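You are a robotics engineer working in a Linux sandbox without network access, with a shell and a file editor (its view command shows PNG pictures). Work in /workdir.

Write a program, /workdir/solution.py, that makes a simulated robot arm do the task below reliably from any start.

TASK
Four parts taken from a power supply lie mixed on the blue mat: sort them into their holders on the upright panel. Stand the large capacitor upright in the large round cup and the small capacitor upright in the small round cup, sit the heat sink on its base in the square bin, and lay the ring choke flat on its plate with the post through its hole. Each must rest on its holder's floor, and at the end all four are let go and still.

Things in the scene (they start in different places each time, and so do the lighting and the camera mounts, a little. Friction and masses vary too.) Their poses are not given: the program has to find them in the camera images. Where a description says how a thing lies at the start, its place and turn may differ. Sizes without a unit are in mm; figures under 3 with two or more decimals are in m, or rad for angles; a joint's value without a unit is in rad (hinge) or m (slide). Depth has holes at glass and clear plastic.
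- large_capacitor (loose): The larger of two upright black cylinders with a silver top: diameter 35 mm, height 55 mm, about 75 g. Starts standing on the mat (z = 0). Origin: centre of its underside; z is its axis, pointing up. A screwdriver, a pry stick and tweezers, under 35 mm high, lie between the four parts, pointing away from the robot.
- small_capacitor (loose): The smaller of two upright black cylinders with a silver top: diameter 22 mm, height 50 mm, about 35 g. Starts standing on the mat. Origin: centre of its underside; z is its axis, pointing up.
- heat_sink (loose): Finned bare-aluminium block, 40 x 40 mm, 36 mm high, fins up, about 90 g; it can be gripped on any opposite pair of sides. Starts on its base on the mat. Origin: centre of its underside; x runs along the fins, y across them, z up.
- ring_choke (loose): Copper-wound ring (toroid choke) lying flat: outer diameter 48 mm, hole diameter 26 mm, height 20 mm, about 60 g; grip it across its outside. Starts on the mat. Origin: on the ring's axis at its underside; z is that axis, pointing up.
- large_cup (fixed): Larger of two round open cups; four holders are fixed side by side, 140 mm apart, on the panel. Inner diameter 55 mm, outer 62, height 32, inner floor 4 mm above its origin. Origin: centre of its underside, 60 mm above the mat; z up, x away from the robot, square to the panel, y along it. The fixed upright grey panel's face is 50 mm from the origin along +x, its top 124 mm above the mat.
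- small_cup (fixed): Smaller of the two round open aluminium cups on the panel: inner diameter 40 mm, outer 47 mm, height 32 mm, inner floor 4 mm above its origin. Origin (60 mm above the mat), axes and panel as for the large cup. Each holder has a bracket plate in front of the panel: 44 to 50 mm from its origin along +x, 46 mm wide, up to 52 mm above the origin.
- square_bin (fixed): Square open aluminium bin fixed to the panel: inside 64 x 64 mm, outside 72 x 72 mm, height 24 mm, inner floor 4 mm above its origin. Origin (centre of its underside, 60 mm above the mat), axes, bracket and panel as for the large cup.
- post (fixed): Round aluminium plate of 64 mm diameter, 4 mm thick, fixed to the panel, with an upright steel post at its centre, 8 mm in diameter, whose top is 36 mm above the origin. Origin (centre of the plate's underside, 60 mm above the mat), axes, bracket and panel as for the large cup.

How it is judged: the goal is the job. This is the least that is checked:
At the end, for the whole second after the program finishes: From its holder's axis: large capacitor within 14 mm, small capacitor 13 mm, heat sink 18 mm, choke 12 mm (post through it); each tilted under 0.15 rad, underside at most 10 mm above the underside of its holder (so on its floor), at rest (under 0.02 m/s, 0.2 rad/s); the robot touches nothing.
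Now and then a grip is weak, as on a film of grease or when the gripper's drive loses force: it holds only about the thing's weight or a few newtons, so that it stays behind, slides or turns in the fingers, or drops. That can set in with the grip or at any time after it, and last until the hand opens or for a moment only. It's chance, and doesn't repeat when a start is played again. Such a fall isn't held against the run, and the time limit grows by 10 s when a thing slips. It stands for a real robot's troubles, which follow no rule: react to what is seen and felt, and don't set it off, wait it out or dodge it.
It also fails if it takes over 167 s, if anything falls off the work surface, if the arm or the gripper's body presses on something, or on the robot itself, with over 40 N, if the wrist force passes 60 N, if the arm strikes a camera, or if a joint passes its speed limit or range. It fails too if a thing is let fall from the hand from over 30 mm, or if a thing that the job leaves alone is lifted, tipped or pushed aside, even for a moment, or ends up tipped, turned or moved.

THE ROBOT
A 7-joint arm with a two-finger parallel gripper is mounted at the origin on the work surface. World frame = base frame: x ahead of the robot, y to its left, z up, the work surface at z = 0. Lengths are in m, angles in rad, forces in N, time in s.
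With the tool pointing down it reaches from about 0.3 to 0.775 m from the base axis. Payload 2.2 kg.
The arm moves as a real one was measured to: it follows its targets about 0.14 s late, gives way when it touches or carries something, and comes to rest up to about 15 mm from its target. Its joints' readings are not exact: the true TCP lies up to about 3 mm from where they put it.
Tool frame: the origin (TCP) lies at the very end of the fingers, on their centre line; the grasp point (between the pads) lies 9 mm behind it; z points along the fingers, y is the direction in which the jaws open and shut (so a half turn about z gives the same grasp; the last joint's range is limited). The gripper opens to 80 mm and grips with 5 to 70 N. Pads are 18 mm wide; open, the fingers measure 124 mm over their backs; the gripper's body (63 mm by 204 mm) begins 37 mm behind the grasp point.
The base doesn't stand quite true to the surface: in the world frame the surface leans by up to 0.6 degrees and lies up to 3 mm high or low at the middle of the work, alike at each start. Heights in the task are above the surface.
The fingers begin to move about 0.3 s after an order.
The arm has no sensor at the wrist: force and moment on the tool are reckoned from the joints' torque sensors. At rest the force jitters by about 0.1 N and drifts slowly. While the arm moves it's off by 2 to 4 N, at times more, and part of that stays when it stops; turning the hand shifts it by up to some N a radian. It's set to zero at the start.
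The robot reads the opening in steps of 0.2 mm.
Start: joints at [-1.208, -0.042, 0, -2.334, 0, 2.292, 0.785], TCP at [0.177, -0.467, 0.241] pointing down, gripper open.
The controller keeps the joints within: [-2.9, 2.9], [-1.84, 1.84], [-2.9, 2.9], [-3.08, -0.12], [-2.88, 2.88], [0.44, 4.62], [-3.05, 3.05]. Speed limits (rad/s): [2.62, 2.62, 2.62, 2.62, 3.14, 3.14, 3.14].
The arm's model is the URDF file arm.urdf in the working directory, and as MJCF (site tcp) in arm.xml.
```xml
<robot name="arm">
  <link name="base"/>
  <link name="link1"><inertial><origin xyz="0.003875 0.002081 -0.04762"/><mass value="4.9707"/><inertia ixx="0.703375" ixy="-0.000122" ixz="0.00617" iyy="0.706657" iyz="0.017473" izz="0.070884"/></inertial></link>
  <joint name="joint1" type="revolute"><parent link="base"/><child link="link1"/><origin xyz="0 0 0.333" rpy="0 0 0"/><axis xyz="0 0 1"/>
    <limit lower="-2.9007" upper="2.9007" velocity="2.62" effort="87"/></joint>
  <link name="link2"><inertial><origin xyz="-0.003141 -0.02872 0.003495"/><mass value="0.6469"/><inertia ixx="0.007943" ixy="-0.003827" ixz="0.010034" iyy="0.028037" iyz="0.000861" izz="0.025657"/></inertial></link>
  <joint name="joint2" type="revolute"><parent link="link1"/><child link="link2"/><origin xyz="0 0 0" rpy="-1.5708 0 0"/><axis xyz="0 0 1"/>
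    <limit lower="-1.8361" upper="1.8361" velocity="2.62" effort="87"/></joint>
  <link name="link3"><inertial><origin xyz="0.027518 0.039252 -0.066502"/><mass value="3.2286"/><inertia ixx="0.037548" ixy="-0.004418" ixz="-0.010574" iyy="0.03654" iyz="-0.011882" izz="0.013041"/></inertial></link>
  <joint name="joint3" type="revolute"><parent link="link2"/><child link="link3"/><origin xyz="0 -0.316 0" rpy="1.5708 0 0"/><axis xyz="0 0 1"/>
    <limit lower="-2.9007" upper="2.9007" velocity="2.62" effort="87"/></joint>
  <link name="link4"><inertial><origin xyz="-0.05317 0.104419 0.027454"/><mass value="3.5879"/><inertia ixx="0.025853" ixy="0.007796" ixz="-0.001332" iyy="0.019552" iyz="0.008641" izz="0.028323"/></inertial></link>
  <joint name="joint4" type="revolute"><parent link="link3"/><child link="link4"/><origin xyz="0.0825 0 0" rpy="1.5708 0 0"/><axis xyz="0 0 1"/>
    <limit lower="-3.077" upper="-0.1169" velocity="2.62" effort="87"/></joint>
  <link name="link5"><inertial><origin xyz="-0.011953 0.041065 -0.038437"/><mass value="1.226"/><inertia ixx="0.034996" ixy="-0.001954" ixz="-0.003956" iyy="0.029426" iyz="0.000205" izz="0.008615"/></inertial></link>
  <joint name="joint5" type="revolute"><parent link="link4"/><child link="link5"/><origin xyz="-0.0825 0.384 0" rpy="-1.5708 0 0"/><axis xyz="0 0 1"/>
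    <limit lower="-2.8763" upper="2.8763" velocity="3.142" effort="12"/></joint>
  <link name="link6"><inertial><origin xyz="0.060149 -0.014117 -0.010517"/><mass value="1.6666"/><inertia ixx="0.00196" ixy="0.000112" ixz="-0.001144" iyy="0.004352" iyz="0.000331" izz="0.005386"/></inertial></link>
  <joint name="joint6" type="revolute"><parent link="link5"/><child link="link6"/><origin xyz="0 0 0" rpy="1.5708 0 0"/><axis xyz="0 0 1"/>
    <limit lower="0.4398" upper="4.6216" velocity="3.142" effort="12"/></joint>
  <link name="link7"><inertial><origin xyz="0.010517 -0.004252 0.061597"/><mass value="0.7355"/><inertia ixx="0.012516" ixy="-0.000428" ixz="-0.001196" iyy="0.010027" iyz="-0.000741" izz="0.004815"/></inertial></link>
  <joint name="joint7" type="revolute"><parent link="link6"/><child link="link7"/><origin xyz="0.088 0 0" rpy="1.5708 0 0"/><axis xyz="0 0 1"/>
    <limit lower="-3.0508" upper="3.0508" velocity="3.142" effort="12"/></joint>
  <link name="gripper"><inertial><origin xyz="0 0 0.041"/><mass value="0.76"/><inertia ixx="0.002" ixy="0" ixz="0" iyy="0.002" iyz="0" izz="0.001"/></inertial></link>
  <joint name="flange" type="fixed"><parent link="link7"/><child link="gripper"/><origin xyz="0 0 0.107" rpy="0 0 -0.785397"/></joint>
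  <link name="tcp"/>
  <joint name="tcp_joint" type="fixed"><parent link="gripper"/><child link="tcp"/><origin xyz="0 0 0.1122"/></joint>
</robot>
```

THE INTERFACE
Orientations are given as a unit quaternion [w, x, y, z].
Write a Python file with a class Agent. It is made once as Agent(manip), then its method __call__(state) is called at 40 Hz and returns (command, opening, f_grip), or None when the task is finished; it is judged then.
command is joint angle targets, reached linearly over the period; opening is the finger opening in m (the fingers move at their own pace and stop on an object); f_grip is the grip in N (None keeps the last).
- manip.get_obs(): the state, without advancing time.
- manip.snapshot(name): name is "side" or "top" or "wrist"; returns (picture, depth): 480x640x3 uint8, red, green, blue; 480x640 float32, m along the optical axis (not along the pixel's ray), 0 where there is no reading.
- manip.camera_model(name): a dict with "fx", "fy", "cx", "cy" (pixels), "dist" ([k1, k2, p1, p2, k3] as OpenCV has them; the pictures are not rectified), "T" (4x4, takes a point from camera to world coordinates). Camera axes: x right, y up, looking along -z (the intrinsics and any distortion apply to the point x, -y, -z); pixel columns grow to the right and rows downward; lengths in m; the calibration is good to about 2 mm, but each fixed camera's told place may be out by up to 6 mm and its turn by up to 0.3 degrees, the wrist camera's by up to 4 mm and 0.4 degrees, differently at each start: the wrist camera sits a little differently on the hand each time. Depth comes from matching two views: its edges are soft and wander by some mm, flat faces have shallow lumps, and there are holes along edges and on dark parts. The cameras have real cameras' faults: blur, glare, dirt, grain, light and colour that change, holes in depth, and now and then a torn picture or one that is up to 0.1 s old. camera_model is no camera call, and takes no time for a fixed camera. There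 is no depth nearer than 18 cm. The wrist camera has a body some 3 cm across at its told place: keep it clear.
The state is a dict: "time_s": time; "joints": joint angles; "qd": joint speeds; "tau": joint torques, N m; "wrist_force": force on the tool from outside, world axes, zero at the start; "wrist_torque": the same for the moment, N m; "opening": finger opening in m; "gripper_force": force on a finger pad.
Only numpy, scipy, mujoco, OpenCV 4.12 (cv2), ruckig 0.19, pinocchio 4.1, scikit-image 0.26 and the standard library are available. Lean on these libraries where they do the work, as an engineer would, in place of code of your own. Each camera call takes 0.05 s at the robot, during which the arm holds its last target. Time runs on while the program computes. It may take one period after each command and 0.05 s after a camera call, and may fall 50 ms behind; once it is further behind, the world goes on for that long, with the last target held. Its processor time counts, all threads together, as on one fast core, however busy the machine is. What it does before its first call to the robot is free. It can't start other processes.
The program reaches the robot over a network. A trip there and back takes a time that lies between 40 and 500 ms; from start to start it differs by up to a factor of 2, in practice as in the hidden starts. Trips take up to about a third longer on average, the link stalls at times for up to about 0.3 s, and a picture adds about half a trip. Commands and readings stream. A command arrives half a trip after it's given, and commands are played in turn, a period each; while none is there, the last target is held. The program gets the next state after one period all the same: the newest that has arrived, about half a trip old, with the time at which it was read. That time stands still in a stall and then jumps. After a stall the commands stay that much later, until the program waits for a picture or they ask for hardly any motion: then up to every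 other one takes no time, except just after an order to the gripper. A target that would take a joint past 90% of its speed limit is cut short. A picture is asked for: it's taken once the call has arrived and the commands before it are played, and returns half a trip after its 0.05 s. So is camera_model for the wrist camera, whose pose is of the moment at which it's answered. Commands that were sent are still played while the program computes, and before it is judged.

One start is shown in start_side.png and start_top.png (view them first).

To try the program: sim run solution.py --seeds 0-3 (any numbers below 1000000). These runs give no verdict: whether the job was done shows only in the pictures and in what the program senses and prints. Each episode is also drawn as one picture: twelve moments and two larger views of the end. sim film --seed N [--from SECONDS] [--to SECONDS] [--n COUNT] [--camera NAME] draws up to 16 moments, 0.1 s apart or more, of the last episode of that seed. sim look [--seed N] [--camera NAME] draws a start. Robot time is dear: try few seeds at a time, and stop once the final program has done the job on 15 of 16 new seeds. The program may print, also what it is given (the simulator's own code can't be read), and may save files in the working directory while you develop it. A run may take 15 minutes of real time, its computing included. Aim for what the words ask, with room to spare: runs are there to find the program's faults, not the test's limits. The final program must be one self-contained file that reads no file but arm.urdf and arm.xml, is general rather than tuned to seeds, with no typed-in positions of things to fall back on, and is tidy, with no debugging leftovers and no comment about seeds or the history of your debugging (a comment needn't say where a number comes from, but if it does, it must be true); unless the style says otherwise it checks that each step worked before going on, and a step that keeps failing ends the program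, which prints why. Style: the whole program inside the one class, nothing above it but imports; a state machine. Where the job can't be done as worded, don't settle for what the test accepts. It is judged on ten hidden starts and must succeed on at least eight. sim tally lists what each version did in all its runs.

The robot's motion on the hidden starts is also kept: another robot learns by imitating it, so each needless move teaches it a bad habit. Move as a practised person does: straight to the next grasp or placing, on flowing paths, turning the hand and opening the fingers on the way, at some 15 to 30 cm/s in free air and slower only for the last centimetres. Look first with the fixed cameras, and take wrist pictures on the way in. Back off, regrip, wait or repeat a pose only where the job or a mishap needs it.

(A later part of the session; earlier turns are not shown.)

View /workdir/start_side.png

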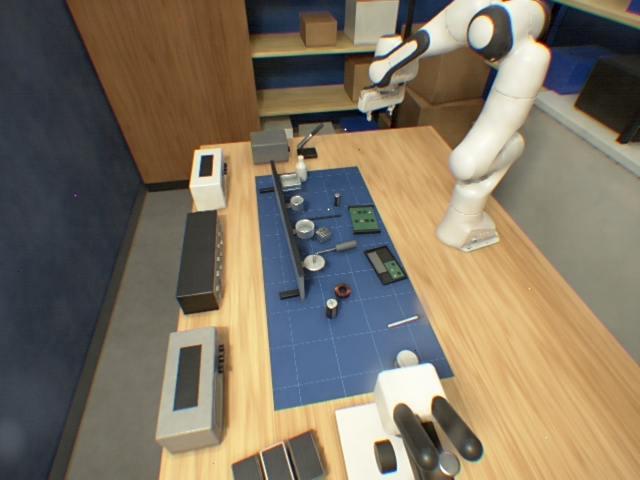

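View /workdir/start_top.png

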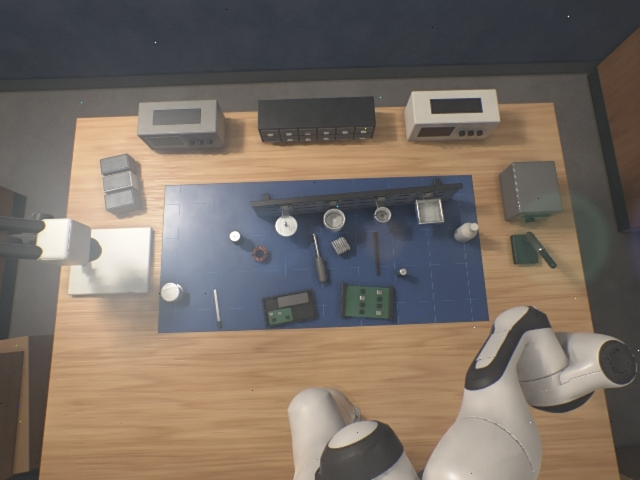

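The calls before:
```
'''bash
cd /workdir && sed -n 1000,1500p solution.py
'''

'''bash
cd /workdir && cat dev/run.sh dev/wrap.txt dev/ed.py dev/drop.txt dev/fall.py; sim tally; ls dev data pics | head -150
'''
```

```text

    @staticmethod
    def _bridged(view):
        """The view with narrow grooves, such as those between fins, filled in."""
        depth = cv2.morphologyEx(np.where(view.valid, view.depth, np.float32(2)), cv2.MORPH_OPEN,
                                 cv2.getStructuringElement(cv2.MORPH_ELLIPSE, (9, 9)))
        points = view.rays * depth[..., None] + np.float32(view.eye)
        return Record(**{**vars(view), "depth": depth, "points": points})

    def _missing(self):
        return [n for n in self.PARTS if n not in self.found and n not in self.placed
                and (n != self.name or self.held is None)]

    @staticmethod
    def _standing(view, height):
        """Pixels above a height, without the soft edges of tall steps."""
        steps = cv2.dilate(view.depth, np.ones((3, 3))) - view.depth
        return view.valid & (view.points[..., 2] > height) & (steps < 0.008)

    def _scan(self, view):
        """Tries each missing part on every unexplained lump of a likely size in a wrist picture."""
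        missing = self._missing()
        if not missing:
            return
        smooth = self._bridged(view)
        mask = self._standing(smooth, 0.010) & self._in_reach(smooth.points)
        points = smooth.points[mask]
        odd = self._before_rack(Record(eye=view.eye, rays=view.rays[mask], depth=smooth.depth[mask],
                                       points=points, relief=points[:, 2])).relief > 0.010
        for name, T in {**self.found, **self.placed}.items():
            odd &= self._outside(self.PARTS[name], self._apply(np.linalg.inv(T), points)) > 0.012
        if self.fallen.issuperset(missing):
            squash = [1, 1, 0.3]
            odd &= np.isinf(cKDTree(self.clutter * squash).query(points * squash, distance_upper_bound=0.008)[0])
        elif not self.fallen.intersection(missing):
            odd &= points[:, 2] < 0.058
        mask[mask] = odd
        labels = ndimage.label(cv2.morphologyEx(np.uint8(mask), cv2.MORPH_OPEN, np.ones((5, 5))))[0]
        sizes = np.bincount(labels.ravel())[1:]
        for index in np.argsort(-sizes)[:np.sum(sizes > 100)]:
            lump = smooth.points[labels == index + 1]
            if np.ptp(lump[:, :2], axis=0).max() < 0.09 and any(
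                    self._locate(view, name, np.median(lump, axis=0)) for name in self._missing()):
                self.sighting = view

    def _note_surroundings(self, view, name):
        """Records what lies around the part, down to the flat tools."""
        pose, part = self.found[name], self.PARTS[name]
        mask = self._standing(view, 0.0035)
        pixels = self._pixels_near(view, mask & ~self._rack_pixels(view, mask, 0.004), pose[:3, 3],
                                   0.22 if name in self.fallen else 0.15, 2)
        own = np.isfinite(self._cast(part, pose, view.eye, pixels.rays, 0.006)[0])
        self.nearby = self._thin(pixels.points[~own], 0.005)

    # ------------------------------------------------------------------ grasp planning

    def _rack_points(self):
        panel = self.PANEL
        along = np.arange(-panel.half, panel.half + 1e-6, 0.01)
        points = [list(itertools.product([panel.face], along, np.linspace(0.02, panel.top, 6)))]
        for holder, slot in self.slot.items():
            points.append(self.outlines[holder] + [0, slot, 0])
            points.append(list(itertools.product(
                [panel.bracket], slot + np.linspace(-0.023, 0.023, 5), (0.06, 0.086, 0.112))))
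        points.append(self._outline(self.POST) + [0, self.slot["plate"], 0])
        return self._from_rack(np.vstack(points))

    def _loose_points(self, but=None):
        parts = {**self.found, **self.placed}
        return np.vstack([self.clutter, self.nearby]
                         + [self._apply(T, self.outlines[n]) for n, T in parts.items() if n != but])

    @staticmethod
    def _local(frames, points, reach):
        """The points within reach of the frames, in each frame: (frame, point, 3)."""
        origins = frames[:, :3, 3]
        near = np.all((points > origins.min(0) - reach) & (points < origins.max(0) + reach), axis=1)
        points = np.float32(np.vstack([points[near], origins[0] + 9]))
        inverse = np.float32(np.linalg.inv(frames))
        return (inverse[:, :3, :3] @ points.T + inverse[:, :3, 3:]).transpose(0, 2, 1)

    def _clearance(self, poses, points, opening):
        """For each pose, the room between the points and the fingers, body, wrist and camera."""
        x, y, z = np.moveaxis(self._local(self._hand_frames(poses), points, 0.15), -1, 0)
        wide, long, up = abs(x), abs(y), -z
        jaw = np.float32(opening) / 2
        back = jaw + 0.015 + 0.16 * np.clip(up + self.PAD, 0, 0.05)
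        fingers = np.maximum(np.maximum(wide - 0.010, abs(up - 0.02) - 0.029),
                             np.maximum(jaw - long, long - back))
        thick = np.clip(0.021 + 0.2 * (up - 0.042), 0.02, 0.0315)
        body = np.maximum(np.maximum(wide - thick, long - 0.102), abs(up - 0.077) - 0.04)
        wrist = np.maximum(np.sqrt(x * x + y * y) - 0.05, self.FLANGE - up)
        cx, cy, cz = np.float32(self.wrist["T"][:3, 3])
        camera = np.sqrt((x - cx) ** 2 + (y - cy) ** 2 + (z - cz) ** 2) - 0.029
        return np.minimum(np.minimum(fingers, body), np.minimum(wrist, camera)).min(1)

    def _part_clearance(self, name, frames, points):
        return self._outside(self.PARTS[name], self._local(frames, points, 0.08)).min(1)

    def _standing_grasps(self, name):
        """Grasps of an upright part. One is `final` if the part can go into its holder so held."""
        part, T = self.PARTS[name], self.found[name]
        rim = self._rim(part)
        if part.round:
            sides = [(self.rack[2] + yaw, 1) for yaw in np.radians(np.arange(-90, 91, 10))]
        else:
            # Square to a pair of sides, or else askew, from the front.
            own = np.arctan2(T[1, 0], T[0, 0])
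            sides = [(own + i * np.pi / 2, 1) for i in range(-4, 5)]
            sides += [(yaw, abs(np.cos(yaw - own)) + abs(np.sin(yaw - own)))
                      for yaw in self.rack[2] + np.radians([-20, -10, 0, 10, 20])]
        for (yaw, span), tilt in itertools.product(sides, np.radians([0, 15, 28, 40, 50, 60])):
            turn = abs(yaw - self.rack[2])
            if turn > (1.9 if tilt < 0.3 else 1.1):
                continue
            heights = {rim, rim / 2, 0} if tilt > 0.8 else {rim}
            shorts = (0, 0.004, 0.009) if part.round or span > 1 else (0, 0.009, 0.018)
            for height, short in itertools.product(heights, range(3 if tilt > 0.6 else 2)):
                final = height == rim and span == 1 and short < 2
                point = T[:3, 3] + [-shorts[short] * np.cos(yaw), -shorts[short] * np.sin(yaw),
                                    self._lowest(tilt) + height]
                yield Record(pose=self._pose(point, yaw, tilt), width=2 * part.half * span,
                             final=final, drawn_out=not final and T[2, 3] < 0.01,
                             cost=0.4 * turn + 1.3 * tilt + 0.9 * short + 2.5 * (not final))

    def _leaning_grasps(self, name):
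        """Grasps of a toppled part, with the jaws on the axis about which it is to be righted."""
        part, T = self.PARTS[name], self.found[name]
        up, centre = T[:3, 2], self._centre(name, T)
        bearing = np.arctan2(centre[1], centre[0])
        if part.round and up[2] > -0.95:
            jaws = [np.cross([0, 0, 1], up)]
        else:
            jaws = [axis for axis in T[:3, :2].T if abs(axis[2]) < 0.5]
        yaws = [np.arctan2(-jaw[0], jaw[1]) + i * np.pi for jaw in jaws for i in range(-2, 3)]
        for yaw, tilt in itertools.product(yaws, np.radians([-39, -31, -15, 0, 20, 35, 50])):
            if not -2.2 < yaw - bearing < 3.7:
                continue
            lean = np.arctan2(up[:2] @ [np.cos(yaw), np.sin(yaw)] + 1e-6, up[2])
            cost = 0.3 * abs(yaw - bearing) + 0.5 * abs(tilt)
            righted = abs(self._rest_lean(tilt + lean)) < abs(lean) - 0.3
            options = [(centre + [0, 0, rise], False, cost + 50 * rise + (3 if righted else self.SHIFT_COST))
                       for rise in (0, 0.008, 0.016)]
            if -0.1 < tilt + lean < 1.05:
                options.append((T[:3, 3] + up * (self._rim(part) + self._lowest(tilt + lean)), True,
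                                cost + 0.8 * (tilt + lean)))
            for point, final, total in options:
                yield Record(pose=self._pose([*point[:2], max(point[2], self._lowest(tilt))], yaw, tilt),
                             width=2 * part.half, final=final, drawn_out=False, cost=total)
        if centre[2] < 0.03 and self._in_rack(centre)[0] > -0.11:
            # Too near the rack for those, it can still be drawn out askew.
            outline = self._apply(T, self.outlines[name])
            for yaw, tilt in itertools.product(self.rack[2] + np.radians([-20, -10, 0, 10, 20]), (0.5, 0.87)):
                yield Record(pose=self._pose([*centre[:2], self._lowest(tilt)], yaw, tilt),
                             width=np.ptp(outline[:, :2] @ [-np.sin(yaw), np.cos(yaw)]),
                             final=False, drawn_out=True, cost=self.SHIFT_COST + 1 + tilt)

    def _rim(self, part):
        """How much higher than need be a part is held, so that the fingers stay above its holder."""
        return max(self.HOLDERS[part.holder].z1 - self.FLOOR - 0.002, 0)

    def _lowest(self, tilt):
        """The grasp point's height at which the fingertips just clear the mat."""
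        return 0.0045 + self.PAD * (np.cos(tilt) + abs(np.sin(tilt)))

    def _plan_grasp(self, name, start=None):
        """The plainest grasp that leaves the hand room, with its way in and out; or None."""
        def crowding(room):
            return (np.maximum(0.015 - room, 0) / 0.006) ** 2

        def room(poses, opening):
            return np.minimum(self._clearance(poses, fixed, opening),
                              self._clearance(poses, loose, opening) - 0.003)

        fixed, loose = self._rack_points(), self._loose_points(but=name)
        everything = np.vstack([fixed, loose])
        grasps = []
        for grasp in (self._standing_grasps if self._upright(self.found[name])
                      else self._leaning_grasps)(name):
            change = 0 if start is None else abs(grasp.pose - start)[3:5] @ [0.4, 0.6]
            grasps += [Record(**{**vars(grasp), "opening": min(grasp.width + play, 0.08),
                                 "cost": grasp.cost + change + cost})
                       for play, cost in ((0.018, 0), (0.010, 1.2))]
        grasps.sort(key=lambda grasp: grasp.cost)
        best = Record(cost=np.inf)
        for first, last in itertools.pairwise((0, 6, 40, 160, 400, None)):
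            batch = [grasp for grasp in grasps[first:last] if grasp.cost < best.cost]
            if not batch:
                break
            rooms = room([g.pose for g in batch], [[g.opening] for g in batch])
            bounds = [g.cost for g in batch] + crowding(rooms)
            for i in np.argsort(bounds)[:25]:
                grasp = batch[i]
                if bounds[i] >= best.cost or rooms[i] < -0.002 or not self._set_posture(grasp.pose):
                    continue
                strain = 0.5 * abs(grasp.pose[5:]).sum()
                for extra, via, path in self._ways_out(name, grasp, everything):
                    if bounds[i] + strain + extra < best.cost:
                        least = room(path, grasp.opening).min()
                        cost = grasp.cost + strain + extra + crowding(least)
                        if cost < best.cost and least > -0.002 and self._wrist_clear(via):
                            best = Record(**{**vars(grasp), "cost": cost, "via": via, "room": least})
        return best if np.isfinite(best.cost) else None

    def _grasp_cost(self, name, T):
        """The cost of the best grasp, were the part at this pose."""
        found, self.found = self.found, {**self.found, name: T}
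        plan = self._plan_grasp(name)
        self.found = found
        return plan.cost if plan else np.inf

    def _ways_out(self, name, grasp, points):
        """Paths from a grasp up to free air, straight or first drawn back: (cost, corner, poses)."""
        pose = grasp.pose
        in_hand = np.linalg.inv(self._hand_frames(pose)) @ self.found[name]
        headings = {pose[3], self.rack[2]}
        if grasp.drawn_out:
            shifts = itertools.product((0.055, 0.08, 0.105), [0.002], headings)
        elif self._in_rack(pose[:3])[0] > -0.10:
            shifts = [(0, 0, 0), *itertools.product((0.025, 0.05, 0.075), (0.002, 0.02), headings)]
        else:
            shifts = [(0, 0, 0)]
        for back, up, heading in shifts:
            via = pose.copy()
            via[:3] += [-back * np.cos(heading), -back * np.sin(heading), up]
            path = np.vstack([np.linspace(pose, via, 1 + int(back / 0.008)),
                              np.linspace(via, self._aloft(via, self.TRAVEL_Z), 8)])
            room = self._part_clearance(name, self._hand_frames(path) @ in_hand, points)
            carried = room[:-8] if grasp.drawn_out else room
            scrape = max(min(room[0] - 0.0025, 0.012) - carried.min(), 0)
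            scrape += max(0.010 - room[-7:].min(), 0)
            detour = 10 * (0.105 - back) if grasp.drawn_out else 4 * back - 5 * up + 0.1 * (back > 0)
            yield detour + (scrape / 0.003) ** 2, via, path

    def _set_posture(self, pose):
        """Gives the pose an arm posture in which it can be reached smoothly from above, if any."""
        side = np.copysign(1, np.sin(pose[3] - np.arctan2(pose[1], pose[0])) * pose[4])
        low, high = self.model.jnt_range.T
        for forearm in (0, 1.2 * side, 2.0 * side):
            pose[5:] = 0, forearm
            path = [self._configuration(pose)]
            pose[5:] = path[0][[2, 4]]
            if abs(pose[5]) > 0.75 or abs(self._hand(path[0]) - self._hand_frames(pose)).max() > 0.005:
                continue
            for T in self._hand_frames(np.linspace(pose, self._view_pose(pose, 0.24), 10)):
                path.append(self._solve(T, path[-1], pose[5:], 3, 2.0))
            if (np.all((path > low + 0.08) & (path < high - 0.08))
                    and abs(np.diff(path, axis=0)).max() < 0.2 and self._wrist_clear(pose)):
                return True
        return False

    def _wrist_clear(self, pose):
        """Whether the arm's wrist stays off the surface and the things on it."""
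        self._hand(self._configuration(pose))
        link = self.data.body("link5")
        return all(min(point[2], np.linalg.norm(self.clutter - point, axis=1).min(initial=1)) > 0.066
                   for point in (link.xpos, link.xpos + 0.075 * link.xmat[1::3]))

    # ------------------------------------------------------------------ motion

    def _hand(self, q):
        """The grasp point's 4x4 pose in the robot's frame."""
        self.data.qpos[:] = q
        mujoco.mj_kinematics(self.model, self.data)
        mujoco.mj_comPos(self.model, self.data)
        T = np.eye(4)
        T[:3, :3] = self.data.site("tcp").xmat.reshape(3, 3)
        T[:3, 3] = self.data.site("tcp").xpos - self.PAD * T[:3, 2]
        return T

    def _hand_over_mat(self):
        T = self._hand(self.state["joints"])
        T[2, 3] -= self.mat_z
        return T

    def _jacobian(self, q, back=0.0):
        """The hand's pose, and the Jacobian of a point that far behind the grasp point."""
        T, J = self._hand(q), np.zeros((6, 7))
        mujoco.mj_jac(self.model, self.data, J[:3], J[3:], T[:3, 3] - back * T[:3, 2],
                      self.model.body("gripper").id)
        return T, J

    def _solve(self, goal, q, posture, rounds=2, damping=10.0):
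        """Inverse kinematics from a nearby q, with joints 3 and 5 drawn to a posture.

        A sideways lean of the hand is singular in places, so high above the mat it may give.
        """
        high = np.clip((goal[2, 3] - 0.05) / 0.14, 0, 1)
        weight = np.repeat([0.0005, 0.008 + 0.22 * high ** 2], 3) ** -2.0
        stiffness = 1 + 14 * high ** 4
        inertia = np.diag([0.02, 0.02, stiffness + damping, 0.02, stiffness + damping, 0.02, 0.02])
        for _ in range(rounds):
            T, J = self._jacobian(q)
            error = np.r_[goal[:3, 3] - T[:3, 3], cv2.Rodrigues(goal[:3, :3] @ T[:3, :3].T)[0][:, 0]]
            pull = J.T @ (weight * error)
            pull[[2, 4]] += stiffness * (posture - q[[2, 4]])
            step = np.linalg.solve(J.T * weight @ J + inertia, pull)
            q = q + step / max(abs(step).max() / 0.4, 1)
        return q

    def _configuration(self, pose):
        """Joint angles for a pose, whatever the arm's present ones."""
        bearing = np.arctan2(pose[1], pose[0])
        bend = (pose[4] * np.cos(pose[3] - bearing) - 0.4) * np.sign(np.cos(pose[6]))
        q = np.array([bearing, 0.5, 0, -2.2, pose[6], np.pi + bend,
                      np.pi / 4 + bearing - pose[3] - pose[6]])
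        return self._solve(self._hand_frames(pose), q, pose[5:], 12, 1.0)

    def _speed(self):
        return np.linalg.norm(self._jacobian(self.state["joints"])[1][:3] @ self.state["qd"])

    def _empty(self):
        return self.state["opening"] < 2 * self.PARTS[self.name].half - 0.006

    def _pressing(self, force):
        """A test for an upward force on the hand, beyond what is read now."""
        base = self.state["wrist_force"][2]
        return lambda: self.state["wrist_force"][2] - base > force

    def _stroke(self, start, goal, pace):
        """A jerk-limited stroke from rest to rest, as the shift made at each period.

        It is straight, unless it has to bow outwards to keep the arm from folding up.
        """
        shift, middle = goal - start, self._pose([*(start + goal)[:2] / 2, 0], 0, 0)
        radius = np.minimum(np.linalg.norm([start[:2], goal[:2]], axis=1), 0.49).mean()
        bow = middle * max((radius - 0.015) / np.linalg.norm(middle) - 1, 0)
        length = max(np.linalg.norm(shift[:3]), *abs(shift[3:]) * [0.2, 0.3, 0.3, 0.22])
        phases = [(length, 0.0, pace.accel)]
        if length > 2 * pace.ease > 0:
            phases = [(length - pace.ease, np.sqrt(0.22 * pace.ease), pace.accel), (length, 0.0, 0.13)]
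        limits, profiles = ruckig.InputParameter(1), []
        limits.current_position, limits.max_velocity, limits.max_jerk = [0.0], [pace.speed], [3.0]
        for end, speed, accel in phases:
            limits.target_position, limits.target_velocity = [end], [speed]
            limits.max_acceleration = [accel]
            profiles.append(ruckig.Trajectory(1))
            ruckig.Ruckig(1).calculate(limits, profiles[-1])
            limits.current_position, limits.current_velocity = [end], [speed]
        first, total = profiles[0].duration, sum(profile.duration for profile in profiles)
        done = np.array([(profiles[-1].at_time(t - first) if t > first else profiles[0].at_time(t))[0]
                         for t in np.linspace(0, total, int(total / self.DT) + 2)[1:]]) / length
        return done * shift + 4 * done * (1 - done) * bow

    def _path(self, legs):
        """Joins strokes, each starting as early as the room at the corner allows."""
        def room(poses):
            gap = self._clearance(poses, points, self.state["opening"])
            if self.held is None:
                return gap
            frames = self._hand_frames(poses) @ self.held
            return np.minimum(gap, self._part_clearance(self.name, frames, points))

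        points = np.vstack([self._rack_points(), self._loose_points()])
        lift = self._pose([0, 0, self.mat_z], 0, 0)
        path, ends, last = (self.pose - lift)[None], [], 0
        for goal, pace in legs:
            if abs(goal - path[-1]).max() > 1e-5:
                stroke = self._stroke(path[-1], goal, pace)
                overlap = min(last, int(0.85 * len(stroke)), 32)
                while overlap > 4:
                    before, after = path[-overlap::3], stroke[:overlap:3]
                    needed = np.minimum(np.minimum(room(before), room(path[-1] + after)), 0.022)
                    if np.all(room(before + after) > needed - 0.0015):
                        break
                    overlap -= 4
                corner = path[-1].copy()
                path[len(path) - overlap:] += stroke[:overlap]
                path, last = np.vstack([path, corner + stroke[overlap:]]), len(stroke)
            ends.append(len(path))
        return path + lift, ends

    def _move(self, legs, opening=None, stop=None, grip=False):
        """Flows through (pose, pace) legs. Brakes and returns False if `stop` says so.

        With `grip`, the slow fingers are told to close just before the end.
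        """
        leaving, self.sighting = self.way_out, None
        path, ends = self._path(leaving + legs)
        open_at = max(ends[len(leaving) - 1] - 16, 0) if leaving else 0
        ahead = deque([self.q] * 2, maxlen=3)
        index, rate, stopped = 0.0, 1.0, False
        while index < len(path) - 1 and rate > 0:
            stopped = stopped or (stop is not None and stop())
            fastest = abs(ahead[-1] - ahead[-2]).max() / self.DT
            if stopped:
                rate = max(rate - 0.125, 0)
            else:
                rate = max(0.85 * rate, 0.1) if fastest > self.JOINT_SPEED else min(rate + 0.04, 1)
            index = min(index + rate, len(path) - 1)
            if opening is not None and index >= open_at:
                self.opening = 0.0 if grip and not stopped and index > len(path) - 7 else opening
            low = min(int(index), len(path) - 2)
            self.pose = path[low] + (index - low) * (path[low + 1] - path[low])
            ahead.append(self._solve(self._hand_frames(self.pose), ahead[-1], self.pose[5:]))
            before, self.q, after = ahead
            yield self._track((after - before) / (2 * self.DT),
                              (after - 2 * self.q + before) / self.DT ** 2)
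        self.q = ahead[-1]
        yield self._track()
        self.way_out = [leg for leg, end in zip(leaving, ends) if end - 1 > index]
        return not stopped

    def _track(self, speed=np.zeros(7), accel=np.zeros(7)):
        """The command that makes the soft arm follow self.q despite lag, friction and load."""
        self.history.append(self.q)
        if not self.silence:
            # The link's delay varies, so the error is taken to the nearest point of the stretch
            # of path that the reading can belong to.
            delay = round(self.trip / self.DT)
            past = np.array(self.history)[::-1][delay:delay + 6 + self.backlog] - self.state["joints"]
            start, step = past[:-1], np.diff(past, axis=0)
            share = np.clip(-np.sum(start * step, 1) / (np.sum(step * step, 1) + 1e-12), 0, 1)
            errors = start + share[:, None] * step
            self.error += 0.5 * (errors[np.sum(errors ** 2, 1).argmin()] - self.error)
            self.trim = np.clip(self.trim + self.DT * np.clip(self.error, -0.01, 0.01), -0.015, 0.015)
        self.sliding += (np.sign(speed) - self.sliding) * np.minimum(abs(speed) / 0.03, 0.5)
        self.sliding *= 0.98
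        nudge = (1 - abs(self.sliding)) * np.clip(self.error / 0.004, -1, 1)
        mass = self.LOAD_MASS + (0 if self.held is None else self.PARTS[self.name].mass)

        J = self._jacobian(self.q, self.FLANGE)[1]
        mujoco.mj_forward(self.model, self.data)
        torque = np.zeros(7)
        mujoco.mj_mulM(self.model, self.data, torque, np.clip(accel, -3, 3))
        torque += (self.D_JOINT + J.T @ self.D_FLANGE @ J) @ speed
        torque += self.FRICTION * (self.sliding + nudge) + self.LOAD + 9.81 * mass * J[2]
        lead = np.linalg.solve(self.K_JOINT + J.T @ self.K_FLANGE @ J, torque)
        low, high = self.model.jnt_range.T
        change = np.clip(self.q + self.trim + lead, low + 0.03, high - 0.03) - self.target
        self.target = self.target + change / max(abs(change).max() / (1.3 * self.JOINT_SPEED * self.DT), 1)
        return self.target, self.opening, self.GRIP

    def _hold(self, periods):
        for _ in range(periods):
            self.history.append(self.q)
            yield self.target, self.opening, self.GRIP

    def _settle(self):
        """Waits until the readings show that the move just sent has come to its end."""
        for _ in range(round(self.trip / self.DT) + 3):
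            yield self._track()
        for period in range(40):
            gap = np.linalg.norm(self._hand(self.state["joints"])[:3, 3] - self.pose[:3])
            if not self.silence and self._speed() < 0.01 and (gap < 0.005 or period > self.backlog + 4):
                return
            yield self._track()

    def _close(self):
        """Closes the fingers and waits until they have stopped."""
        start, self.opening = self.plan.opening, 0.0
        for _ in range(10):
            yield self._track()
        readings = {}
        for _ in range(100):
            yield from self._hold(1)
            readings[self.state["time_s"]] = self.state["opening"]
            recent = list(readings.values())[-4:]
            if len(recent) == 4 and recent[0] < start - 0.004 and np.ptp(recent) < 0.0005:
                return

    def _open(self, opening):
        """Opens the fingers and waits until they are off the part."""
        self.opening = opening
        for _ in range(80):
            yield from self._hold(1)
            if self.state["opening"] > opening - 0.012:
                return True
        return False
```

```text
cd /workdir; cat solution.py dev/wrap.txt $2 > dev/dbg.py; sim run dev/dbg.py --seeds $1 | python dev/ren.py r | sed 's/(forces smoothed.*limit)//; /printed:/d'
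python - $1 <<'P'
import sys; sys.path.insert(0,'dev')
from rp import *
a=list(map(int,sys.argv[1].split('-')))
for s in range(a[0],a[-1]+1): print(s); weak(load(s))
P

import pickle as _pk, time as _tm
np.set_printoptions(precision=1,suppress=True,linewidth=200)
_Base=Agent
class _M:
    def __init__(s,m): s.m=m; s.shots=[]; s.models={}
    def snapshot(s,n):
        r=s.m.snapshot(n); s.shots.append((n,r,s.m.get_obs())); return r
    def camera_model(s,n): s.models[n]=s.m.camera_model(n); return s.models[n]
    def get_obs(s): return s.m.get_obs()
class Agent(_Base):
    def __init__(s,m):
        super().__init__(_M(m)); s.log=[]; s.cur=''; s.views=[]; s.ev=[]
    def _run(s):
        step=s._survey
        while step is not None:
            s.cur=step.__name__; step=yield from step()
            t='%5.1f %s'%(s.state['time_s'],s.cur); p=s.plan
            e=(s._hand(s.state['joints'])[:3,3]-s.pose[:3])*1e3
            if s.cur=='_approach' and p and s.name in s.found: print(t,s.name,s._in_rack(s.found[s.name][:3,3])*1e3,s.found[s.name][:3,2],s.last_fit,'cost %.1f room %.0f'%(p.cost,p.room*1e3),np.degrees(p.pose[3:]),(p.via-p.pose)[:3]*1e3,'' if p.final else 'REGRIP')
            if s.cur=='_grasp': print(t,'err',e,'open %.1f F %.0f'%(s.state['opening']*1e3,s.state['gripper_force']))
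            if s.cur=='_insert': print(t,'err',e,'open %.1f F %.0f dFz %.1f'%(s.state['opening']*1e3,s.state['gripper_force'],s.state['wrist_force'][2]-s.log[-25][0]['wrist_force'][2]),'rack',s.rack*1e3,'mat %.1f'%(s.mat_z*1e3),*getattr(s,'last_held',[]))
    def _wrist_view(s):
        v=yield from super()._wrist_view()
        import copy
        s.views.append(dict(cur=s.cur,shot=len(s.manip.shots)-1,attrs=copy.deepcopy({k:x for k,x in vars(s).items() if k in ('wrist','mat_z','rack','slot','found','placed','clutter','name','plan','held','pose','q','state','opening','nearby','fallen','failures','aligned','confirmed')})))
        return v
    def dump(s):
        k=int(abs(s.manip.models['top']['T'][0,3])*1e9)%1000000; print('KEY',k)
        _pk.dump(dict(log=s.log,shots=s.manip.shots,models=s.manip.models,views=s.views),open('/workdir/data/g%s.pkl'%k,'wb'))
    def __call__(s,st):
        try: r=super().__call__(st)
        except Exception:
            import traceback; print(traceback.format_exc()); r=None
        if r is None: s.dump()
        else: s.log.append((st,r[0].copy(),s.q.copy(),s.cur,r[1],s.trim.copy(),s.error.copy()))
        return r
class Ed:
    def __enter__(s): s.t=open('/workdir/solution.py').read(); return s
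    def __exit__(s,e,*a):
        if e is None: open('/workdir/solution.py','w').write(s.t)
    def r(s,a,b):
        assert s.t.count(a)==1,(s.t.count(a),a); s.t=s.t.replace(a,b)
    def f(s,name,new):
        import re
        i=s.t.index(f'    def {name}(')
        if s.t[:i].endswith('    @staticmethod\n'): i0=i-len('    @staticmethod\n')
        else: i0=i
        m=re.search(r'\n\n    (def |@|# ---)',s.t[i:]); j=i+m.start() if m else len(s.t)-1
        s.t=s.t[:i0]+new.strip('\n')+s.t[j:]

_B2=Agent
class Agent(_B2):
    dropped=set(SKIP); n=0
    def __call__(s,st):
        r=super().__call__(st)
        if r is None: return r
        s.n=s.n+1 if s.cur=='_carry' else 0
        if s.n==1: s.at=int(np.random.default_rng(int(st['time_s']*1000)).integers(25,62))
        if s.n and s.name not in s.dropped and s.n>=s.at:
            if s.n>=s.at+2: s.dropped.add(s.name); print('DROP',s.name,s._in_rack(s.pose[:3])*1e3)
            return r[0],s.plan.width+.005,r[2]
        return r
from rp import *
ims=[]
for s in map(int,sys.argv[1:]):
  D=load(s)
  for i,V in enumerate(D['views']):
    A,v=restore(D,i);A._fit_rack(v)
    for n in A.fallen:
        if n in A.placed or (n==A.name and A.held is not None): continue
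        A.found.pop(n,0);t=time.process_time();A._scan(v);T={**A.found,**A.placed}.get(n)
        print(s,i,V['cur'],n,n in A.placed,T is not None and (A._in_rack(A._centre(n,T))*1e3,T[:3,2],A.last_fit),'%.2f'%(time.process_time()-t))
    if V['cur'] in('_lose','_search','_inspect') or (V['cur']=='_approach' and A.name in A.fallen):
        im=draw(A,v);cv2.putText(im,f'{s} {i} {V["cur"]} {A.name}',(5,460),0,.8,(0,255,255),2);ims.append(im)
sheet(ims[:12])
version 1, dev/grab.py: 6 runs, on seeds 0-5; peak wrist force 0 N, highest fall 0 mm, largest shift of a thing to be left alone 0 mm
version 2, dev/grab.py: 18 runs, on seeds 6-23; peak wrist force 0 N, highest fall 0 mm, largest shift of a thing to be left alone 0 mm
version 3, dev/mot.py: 1 runs, on seeds 0; peak wrist force 1 N, highest fall 0 mm, largest shift of a thing to be left alone 0 mm
version 4, dev/mot2.py: 2 runs, on seeds 6-7; peak wrist force 3 N, highest fall 0 mm, largest shift of a thing to be left alone 0 mm
version 5, dev/dbg.py: 2 runs, on seeds 0,5; peak wrist force 26 N, highest fall 0 mm, largest shift of a thing to be left alone 0 mm
version 6, dev/dbg.py: 4 runs, on seeds 1,13,16,19; peak wrist force 31 N, highest fall 2 mm, largest shift of a thing to be left alone 0 mm
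version 7, dev/dbg.py: 4 runs, on seeds 1,11,13,19; peak wrist force 7 N, highest fall 2 mm, largest shift of a thing to be left alone 1 mm
version 8, dev/dbg.py: 2 runs, on seeds 9,17; peak wrist force 25 N, highest fall 131 mm, largest shift of a thing to be left alone 384 mm
version 9, dev/dbg.py: 1 runs, on seeds 6; peak wrist force 7 N, highest fall 132 mm, largest shift of a thing to be left alone 22 mm
version 10, dev/dbg.py: 1 runs, on seeds 20; peak wrist force 4 N, highest fall 155 mm, largest shift of a thing to be left alone 0 mm
The program as it stands hasn't run.
data:
m0.pkl
m6.pkl
m7.pkl
r0.pkl
r1.pkl
r11.pkl
r13.pkl
r16.pkl
r17.pkl
r19.pkl
r20.pkl
r5.pkl
r6.pkl
r9.pkl
s0.pkl
s1.pkl
s10.pkl
s11.pkl
s12.pkl
s13.pkl
s14.pkl
s15.pkl
s16.pkl
s17.pkl
s18.pkl
s19.pkl
s2.pkl
s20.pkl
s21.pkl
s22.pkl
s23.pkl
s3.pkl
s4.pkl
s5.pkl
s6.pkl
s7.pkl
s8.pkl
s9.pkl
x.npy

dev:
dbg.py
drop.txt
e.py
ed.py
fall.py
flt.py
grab.py
id.py
id2.py
id3.py
id4.py
id5.py
loc.py
mot.py
mot2.py
off.py
p1.py
p2.py
p3.py
ren.py
rp.py
run.sh
t.py
u.py
v1.py
v2.py
v3.py
wrap.txt

pics:
a.png
b.png
film_25_0.png
film_27_6.png
film_27_7.png
film_28_5.png
film_29_0.png
film_30_1.png
film_31_13.png
film_32_16.png
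film_33_19.png
film_34_1.png
film_35_13.png
film_36_19.png
film_37_11.png
film_38_9.png
film_39_17.png
film_40_6.png
film_41_20.png
look_1.png
part_0_13.png
part_1_11.png
part_2_9.png
sidea.png
sideb.png
topa.png
topb.png
w.png
```

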